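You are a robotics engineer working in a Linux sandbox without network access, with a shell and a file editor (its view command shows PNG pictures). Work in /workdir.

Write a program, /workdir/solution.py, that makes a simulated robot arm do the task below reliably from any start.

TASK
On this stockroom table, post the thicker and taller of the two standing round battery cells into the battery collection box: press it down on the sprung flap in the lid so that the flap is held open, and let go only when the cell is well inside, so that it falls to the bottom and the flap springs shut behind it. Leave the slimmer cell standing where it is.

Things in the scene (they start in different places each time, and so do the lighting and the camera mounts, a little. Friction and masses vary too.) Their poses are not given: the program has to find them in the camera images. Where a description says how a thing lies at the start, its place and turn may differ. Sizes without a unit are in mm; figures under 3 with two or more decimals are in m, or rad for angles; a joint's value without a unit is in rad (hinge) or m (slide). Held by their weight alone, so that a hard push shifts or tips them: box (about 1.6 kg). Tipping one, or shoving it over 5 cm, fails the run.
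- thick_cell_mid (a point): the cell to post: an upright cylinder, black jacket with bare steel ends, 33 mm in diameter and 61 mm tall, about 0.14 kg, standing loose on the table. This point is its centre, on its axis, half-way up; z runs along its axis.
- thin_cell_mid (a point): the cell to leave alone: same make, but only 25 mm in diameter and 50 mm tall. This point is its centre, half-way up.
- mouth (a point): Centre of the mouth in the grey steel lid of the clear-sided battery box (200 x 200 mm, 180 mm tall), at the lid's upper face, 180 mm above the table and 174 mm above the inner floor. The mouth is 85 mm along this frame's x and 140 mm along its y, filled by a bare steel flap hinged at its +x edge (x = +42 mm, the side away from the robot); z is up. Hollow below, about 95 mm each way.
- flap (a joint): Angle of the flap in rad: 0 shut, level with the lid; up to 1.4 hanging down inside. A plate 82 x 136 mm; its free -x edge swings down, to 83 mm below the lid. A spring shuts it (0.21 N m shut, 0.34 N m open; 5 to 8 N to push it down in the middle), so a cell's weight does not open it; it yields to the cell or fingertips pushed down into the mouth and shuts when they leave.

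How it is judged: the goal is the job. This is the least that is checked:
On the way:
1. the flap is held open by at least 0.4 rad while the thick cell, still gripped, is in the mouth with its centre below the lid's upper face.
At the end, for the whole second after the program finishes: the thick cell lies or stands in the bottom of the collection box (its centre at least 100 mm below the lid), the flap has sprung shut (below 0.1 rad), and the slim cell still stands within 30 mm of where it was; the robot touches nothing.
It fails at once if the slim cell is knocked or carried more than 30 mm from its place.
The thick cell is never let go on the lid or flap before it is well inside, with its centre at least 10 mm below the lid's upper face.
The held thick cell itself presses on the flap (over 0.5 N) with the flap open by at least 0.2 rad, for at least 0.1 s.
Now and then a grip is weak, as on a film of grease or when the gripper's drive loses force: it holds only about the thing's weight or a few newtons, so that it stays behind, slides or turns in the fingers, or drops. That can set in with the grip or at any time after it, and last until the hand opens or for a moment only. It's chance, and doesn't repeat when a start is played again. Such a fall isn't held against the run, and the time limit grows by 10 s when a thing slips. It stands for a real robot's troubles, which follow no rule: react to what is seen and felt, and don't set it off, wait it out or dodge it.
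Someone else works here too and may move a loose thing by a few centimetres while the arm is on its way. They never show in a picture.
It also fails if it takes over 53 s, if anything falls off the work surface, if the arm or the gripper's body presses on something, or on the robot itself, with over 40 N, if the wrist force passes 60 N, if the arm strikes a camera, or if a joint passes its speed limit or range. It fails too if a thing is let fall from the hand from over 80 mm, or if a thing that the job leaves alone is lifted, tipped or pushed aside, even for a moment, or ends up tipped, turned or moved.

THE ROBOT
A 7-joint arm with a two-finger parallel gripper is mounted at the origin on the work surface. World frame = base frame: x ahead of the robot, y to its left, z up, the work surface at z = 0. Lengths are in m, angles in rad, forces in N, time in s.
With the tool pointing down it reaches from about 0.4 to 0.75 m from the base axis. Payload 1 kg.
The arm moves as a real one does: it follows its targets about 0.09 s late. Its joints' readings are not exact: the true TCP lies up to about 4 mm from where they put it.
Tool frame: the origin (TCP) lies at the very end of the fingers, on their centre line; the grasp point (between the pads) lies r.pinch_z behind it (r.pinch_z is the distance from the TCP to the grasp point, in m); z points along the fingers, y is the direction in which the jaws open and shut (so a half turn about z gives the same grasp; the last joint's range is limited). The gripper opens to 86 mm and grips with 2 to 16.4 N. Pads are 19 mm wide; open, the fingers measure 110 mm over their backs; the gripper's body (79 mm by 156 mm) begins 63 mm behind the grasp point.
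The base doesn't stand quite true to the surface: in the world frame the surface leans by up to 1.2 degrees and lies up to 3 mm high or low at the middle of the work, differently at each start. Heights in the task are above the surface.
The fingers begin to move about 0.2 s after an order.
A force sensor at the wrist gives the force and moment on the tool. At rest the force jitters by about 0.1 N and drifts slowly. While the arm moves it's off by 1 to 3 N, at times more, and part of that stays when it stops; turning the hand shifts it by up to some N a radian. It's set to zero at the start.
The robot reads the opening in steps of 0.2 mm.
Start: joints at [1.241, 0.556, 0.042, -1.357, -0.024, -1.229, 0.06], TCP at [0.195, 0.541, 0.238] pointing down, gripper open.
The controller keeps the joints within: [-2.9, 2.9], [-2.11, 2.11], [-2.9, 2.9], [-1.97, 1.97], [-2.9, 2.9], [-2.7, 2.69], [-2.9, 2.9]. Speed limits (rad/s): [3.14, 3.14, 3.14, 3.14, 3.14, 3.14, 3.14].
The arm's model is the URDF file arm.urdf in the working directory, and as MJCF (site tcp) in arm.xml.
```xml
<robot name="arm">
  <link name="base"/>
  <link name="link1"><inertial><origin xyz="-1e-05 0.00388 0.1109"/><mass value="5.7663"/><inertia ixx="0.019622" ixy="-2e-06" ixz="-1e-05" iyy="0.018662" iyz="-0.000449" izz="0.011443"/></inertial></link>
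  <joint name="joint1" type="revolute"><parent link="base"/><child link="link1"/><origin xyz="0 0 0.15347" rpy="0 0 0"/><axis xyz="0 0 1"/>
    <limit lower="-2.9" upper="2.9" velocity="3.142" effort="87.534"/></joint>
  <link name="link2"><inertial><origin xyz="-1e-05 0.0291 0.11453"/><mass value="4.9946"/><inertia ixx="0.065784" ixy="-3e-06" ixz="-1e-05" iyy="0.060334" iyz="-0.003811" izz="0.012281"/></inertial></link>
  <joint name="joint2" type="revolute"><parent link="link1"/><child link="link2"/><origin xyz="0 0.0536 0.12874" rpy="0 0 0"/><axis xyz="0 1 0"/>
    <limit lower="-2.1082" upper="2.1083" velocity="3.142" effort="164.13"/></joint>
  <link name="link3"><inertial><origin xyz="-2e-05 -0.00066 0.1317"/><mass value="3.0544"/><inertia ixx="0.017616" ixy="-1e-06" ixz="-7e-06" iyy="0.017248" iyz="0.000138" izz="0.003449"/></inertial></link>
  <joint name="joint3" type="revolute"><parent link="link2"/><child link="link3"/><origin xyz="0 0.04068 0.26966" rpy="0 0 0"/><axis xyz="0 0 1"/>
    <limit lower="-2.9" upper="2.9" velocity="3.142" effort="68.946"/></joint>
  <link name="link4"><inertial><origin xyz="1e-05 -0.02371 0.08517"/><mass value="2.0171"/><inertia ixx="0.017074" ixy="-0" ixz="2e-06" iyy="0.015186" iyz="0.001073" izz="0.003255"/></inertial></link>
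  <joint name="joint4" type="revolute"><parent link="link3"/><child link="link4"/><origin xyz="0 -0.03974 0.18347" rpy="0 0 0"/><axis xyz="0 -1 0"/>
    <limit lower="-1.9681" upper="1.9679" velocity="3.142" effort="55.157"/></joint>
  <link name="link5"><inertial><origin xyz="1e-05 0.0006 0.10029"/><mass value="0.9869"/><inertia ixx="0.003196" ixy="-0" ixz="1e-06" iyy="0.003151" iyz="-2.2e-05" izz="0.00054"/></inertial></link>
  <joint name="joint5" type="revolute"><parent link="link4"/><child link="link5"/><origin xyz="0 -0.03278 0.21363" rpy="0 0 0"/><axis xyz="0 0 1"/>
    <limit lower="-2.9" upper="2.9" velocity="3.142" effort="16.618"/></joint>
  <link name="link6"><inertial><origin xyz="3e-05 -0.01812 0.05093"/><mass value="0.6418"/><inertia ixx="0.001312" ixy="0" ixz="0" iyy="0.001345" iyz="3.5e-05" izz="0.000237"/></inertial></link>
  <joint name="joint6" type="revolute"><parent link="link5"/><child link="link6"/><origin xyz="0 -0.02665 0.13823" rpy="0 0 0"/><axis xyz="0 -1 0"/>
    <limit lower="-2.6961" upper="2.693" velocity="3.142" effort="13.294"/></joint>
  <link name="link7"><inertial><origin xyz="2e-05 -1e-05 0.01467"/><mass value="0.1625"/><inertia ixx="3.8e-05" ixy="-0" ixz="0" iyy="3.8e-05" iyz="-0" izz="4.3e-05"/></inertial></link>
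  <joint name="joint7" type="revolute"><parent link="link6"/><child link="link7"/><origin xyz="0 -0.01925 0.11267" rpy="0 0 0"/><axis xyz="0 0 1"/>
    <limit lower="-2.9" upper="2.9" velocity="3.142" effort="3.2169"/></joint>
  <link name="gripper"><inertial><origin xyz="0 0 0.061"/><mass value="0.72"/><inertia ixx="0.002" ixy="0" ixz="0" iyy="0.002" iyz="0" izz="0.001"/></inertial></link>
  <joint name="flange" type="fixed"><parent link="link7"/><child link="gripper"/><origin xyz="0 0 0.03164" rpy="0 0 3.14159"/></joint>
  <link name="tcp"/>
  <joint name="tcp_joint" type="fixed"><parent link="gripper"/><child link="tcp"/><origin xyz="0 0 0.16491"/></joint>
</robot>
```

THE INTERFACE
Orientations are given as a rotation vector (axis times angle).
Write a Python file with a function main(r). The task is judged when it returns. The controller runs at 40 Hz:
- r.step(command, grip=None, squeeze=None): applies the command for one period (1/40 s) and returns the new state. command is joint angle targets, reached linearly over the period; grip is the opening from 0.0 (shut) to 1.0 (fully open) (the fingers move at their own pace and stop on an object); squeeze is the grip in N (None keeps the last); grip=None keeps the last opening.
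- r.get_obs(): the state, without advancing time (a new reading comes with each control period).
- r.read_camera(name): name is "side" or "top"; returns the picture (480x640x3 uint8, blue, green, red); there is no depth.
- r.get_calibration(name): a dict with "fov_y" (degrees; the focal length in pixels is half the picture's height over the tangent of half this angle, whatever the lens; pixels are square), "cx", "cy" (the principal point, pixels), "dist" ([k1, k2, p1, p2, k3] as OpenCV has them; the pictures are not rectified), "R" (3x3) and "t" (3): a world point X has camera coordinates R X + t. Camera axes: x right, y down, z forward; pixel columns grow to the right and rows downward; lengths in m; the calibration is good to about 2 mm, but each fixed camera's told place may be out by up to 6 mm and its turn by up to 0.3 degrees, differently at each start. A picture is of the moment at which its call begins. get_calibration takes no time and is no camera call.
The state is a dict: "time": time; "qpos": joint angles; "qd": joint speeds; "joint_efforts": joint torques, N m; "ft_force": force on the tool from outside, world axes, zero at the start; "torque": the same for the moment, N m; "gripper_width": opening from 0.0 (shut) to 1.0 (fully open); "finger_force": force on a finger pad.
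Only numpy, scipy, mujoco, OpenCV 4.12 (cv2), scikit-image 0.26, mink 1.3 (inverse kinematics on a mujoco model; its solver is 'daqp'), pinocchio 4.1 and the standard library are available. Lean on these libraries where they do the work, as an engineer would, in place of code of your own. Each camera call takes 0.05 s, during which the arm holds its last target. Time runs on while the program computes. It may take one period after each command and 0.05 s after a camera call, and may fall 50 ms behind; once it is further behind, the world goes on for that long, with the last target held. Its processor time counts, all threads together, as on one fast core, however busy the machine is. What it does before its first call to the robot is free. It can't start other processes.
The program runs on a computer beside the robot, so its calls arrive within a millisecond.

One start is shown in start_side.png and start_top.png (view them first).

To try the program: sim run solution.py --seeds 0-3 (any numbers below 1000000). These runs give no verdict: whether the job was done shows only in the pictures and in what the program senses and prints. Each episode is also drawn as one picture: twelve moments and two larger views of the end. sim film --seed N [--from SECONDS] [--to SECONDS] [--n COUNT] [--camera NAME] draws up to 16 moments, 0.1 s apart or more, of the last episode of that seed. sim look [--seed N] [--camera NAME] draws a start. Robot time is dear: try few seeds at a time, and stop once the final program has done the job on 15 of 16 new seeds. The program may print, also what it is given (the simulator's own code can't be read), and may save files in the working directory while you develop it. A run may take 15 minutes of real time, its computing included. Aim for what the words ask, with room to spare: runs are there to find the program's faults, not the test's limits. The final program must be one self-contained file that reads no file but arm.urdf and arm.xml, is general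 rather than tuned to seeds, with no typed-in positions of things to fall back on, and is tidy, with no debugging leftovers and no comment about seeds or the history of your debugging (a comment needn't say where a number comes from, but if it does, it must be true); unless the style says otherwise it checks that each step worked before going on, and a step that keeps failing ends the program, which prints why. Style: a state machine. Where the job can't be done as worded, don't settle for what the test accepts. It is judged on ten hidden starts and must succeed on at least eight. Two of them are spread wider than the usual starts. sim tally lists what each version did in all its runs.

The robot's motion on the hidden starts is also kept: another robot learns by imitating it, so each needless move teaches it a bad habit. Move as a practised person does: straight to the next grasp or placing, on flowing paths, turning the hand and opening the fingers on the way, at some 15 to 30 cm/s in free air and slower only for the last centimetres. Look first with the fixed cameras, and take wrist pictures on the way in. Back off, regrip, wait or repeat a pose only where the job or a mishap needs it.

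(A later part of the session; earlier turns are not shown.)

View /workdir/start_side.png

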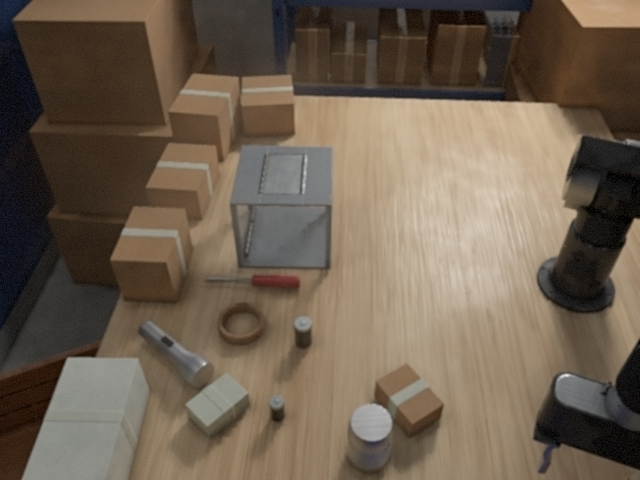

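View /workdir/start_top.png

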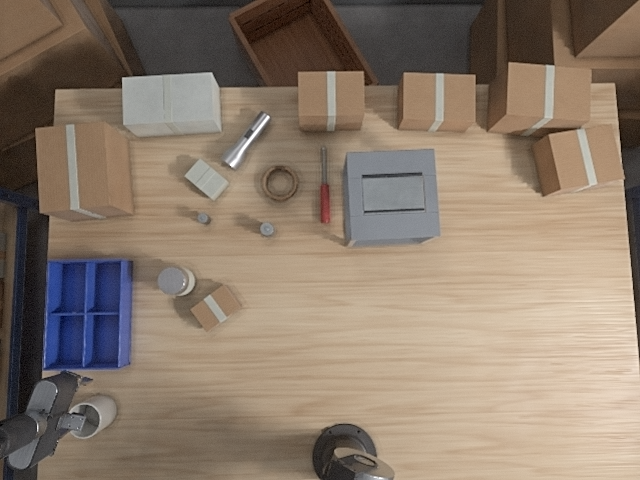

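```bash
cd /workdir; python3 - <<'E'
import pickle,cv2,numpy as np
D=[pickle.load(open(f'data/s{i}.pkl','rb')) for i in range(16)]
def z(im,x,y,w,h,s): return cv2.resize(im[y:y+h,x:x+w],None,fx=s,fy=s,interpolation=cv2.INTER_CUBIC)
cv2.imwrite('pics/z1.png',np.vstack([np.hstack([z(D[i]['top'][0],140,170,160,140,4) for i in r]) for r in ((0,1,4),(5,9,11))]))
cv2.imwrite('pics/z2.png',np.vstack([np.hstack([z(D[i]['side'][0],260,300,160,180,4) for i in r]) for r in ((0,1,4),(5,9,11))]))
cv2.imwrite('pics/z3.png',np.vstack([np.hstack([z(D[i]['top'][0],x,y,160,140,4) for i,x,y in r]) for r in (((0,365,155),(1,325,115),(4,340,185)),((5,320,150),(9,380,160),(14,420,150)))]))
cv2.imwrite('pics/z4.png',np.vstack([np.hstack([z(D[i]['side'][0],x,y,160,160,4) for i,x,y in r]) for r in (((0,250,100),(1,190,120),(4,250,125)),((5,230,140),(9,260,90),(14,240,80)))]))
print(np.std(D[0]['top'][0].astype(float)-D[0]['top2']),np.std(D[0]['side'][0].astype(float)-D[0]['side2']))
E
```

View /workdir/pics/z1.png

View /workdir/pics/z2.png

View /workdir/pics/z3.png

View /workdir/pics/z4.png

```text
3.2270073702813256 2.661443655136054
```

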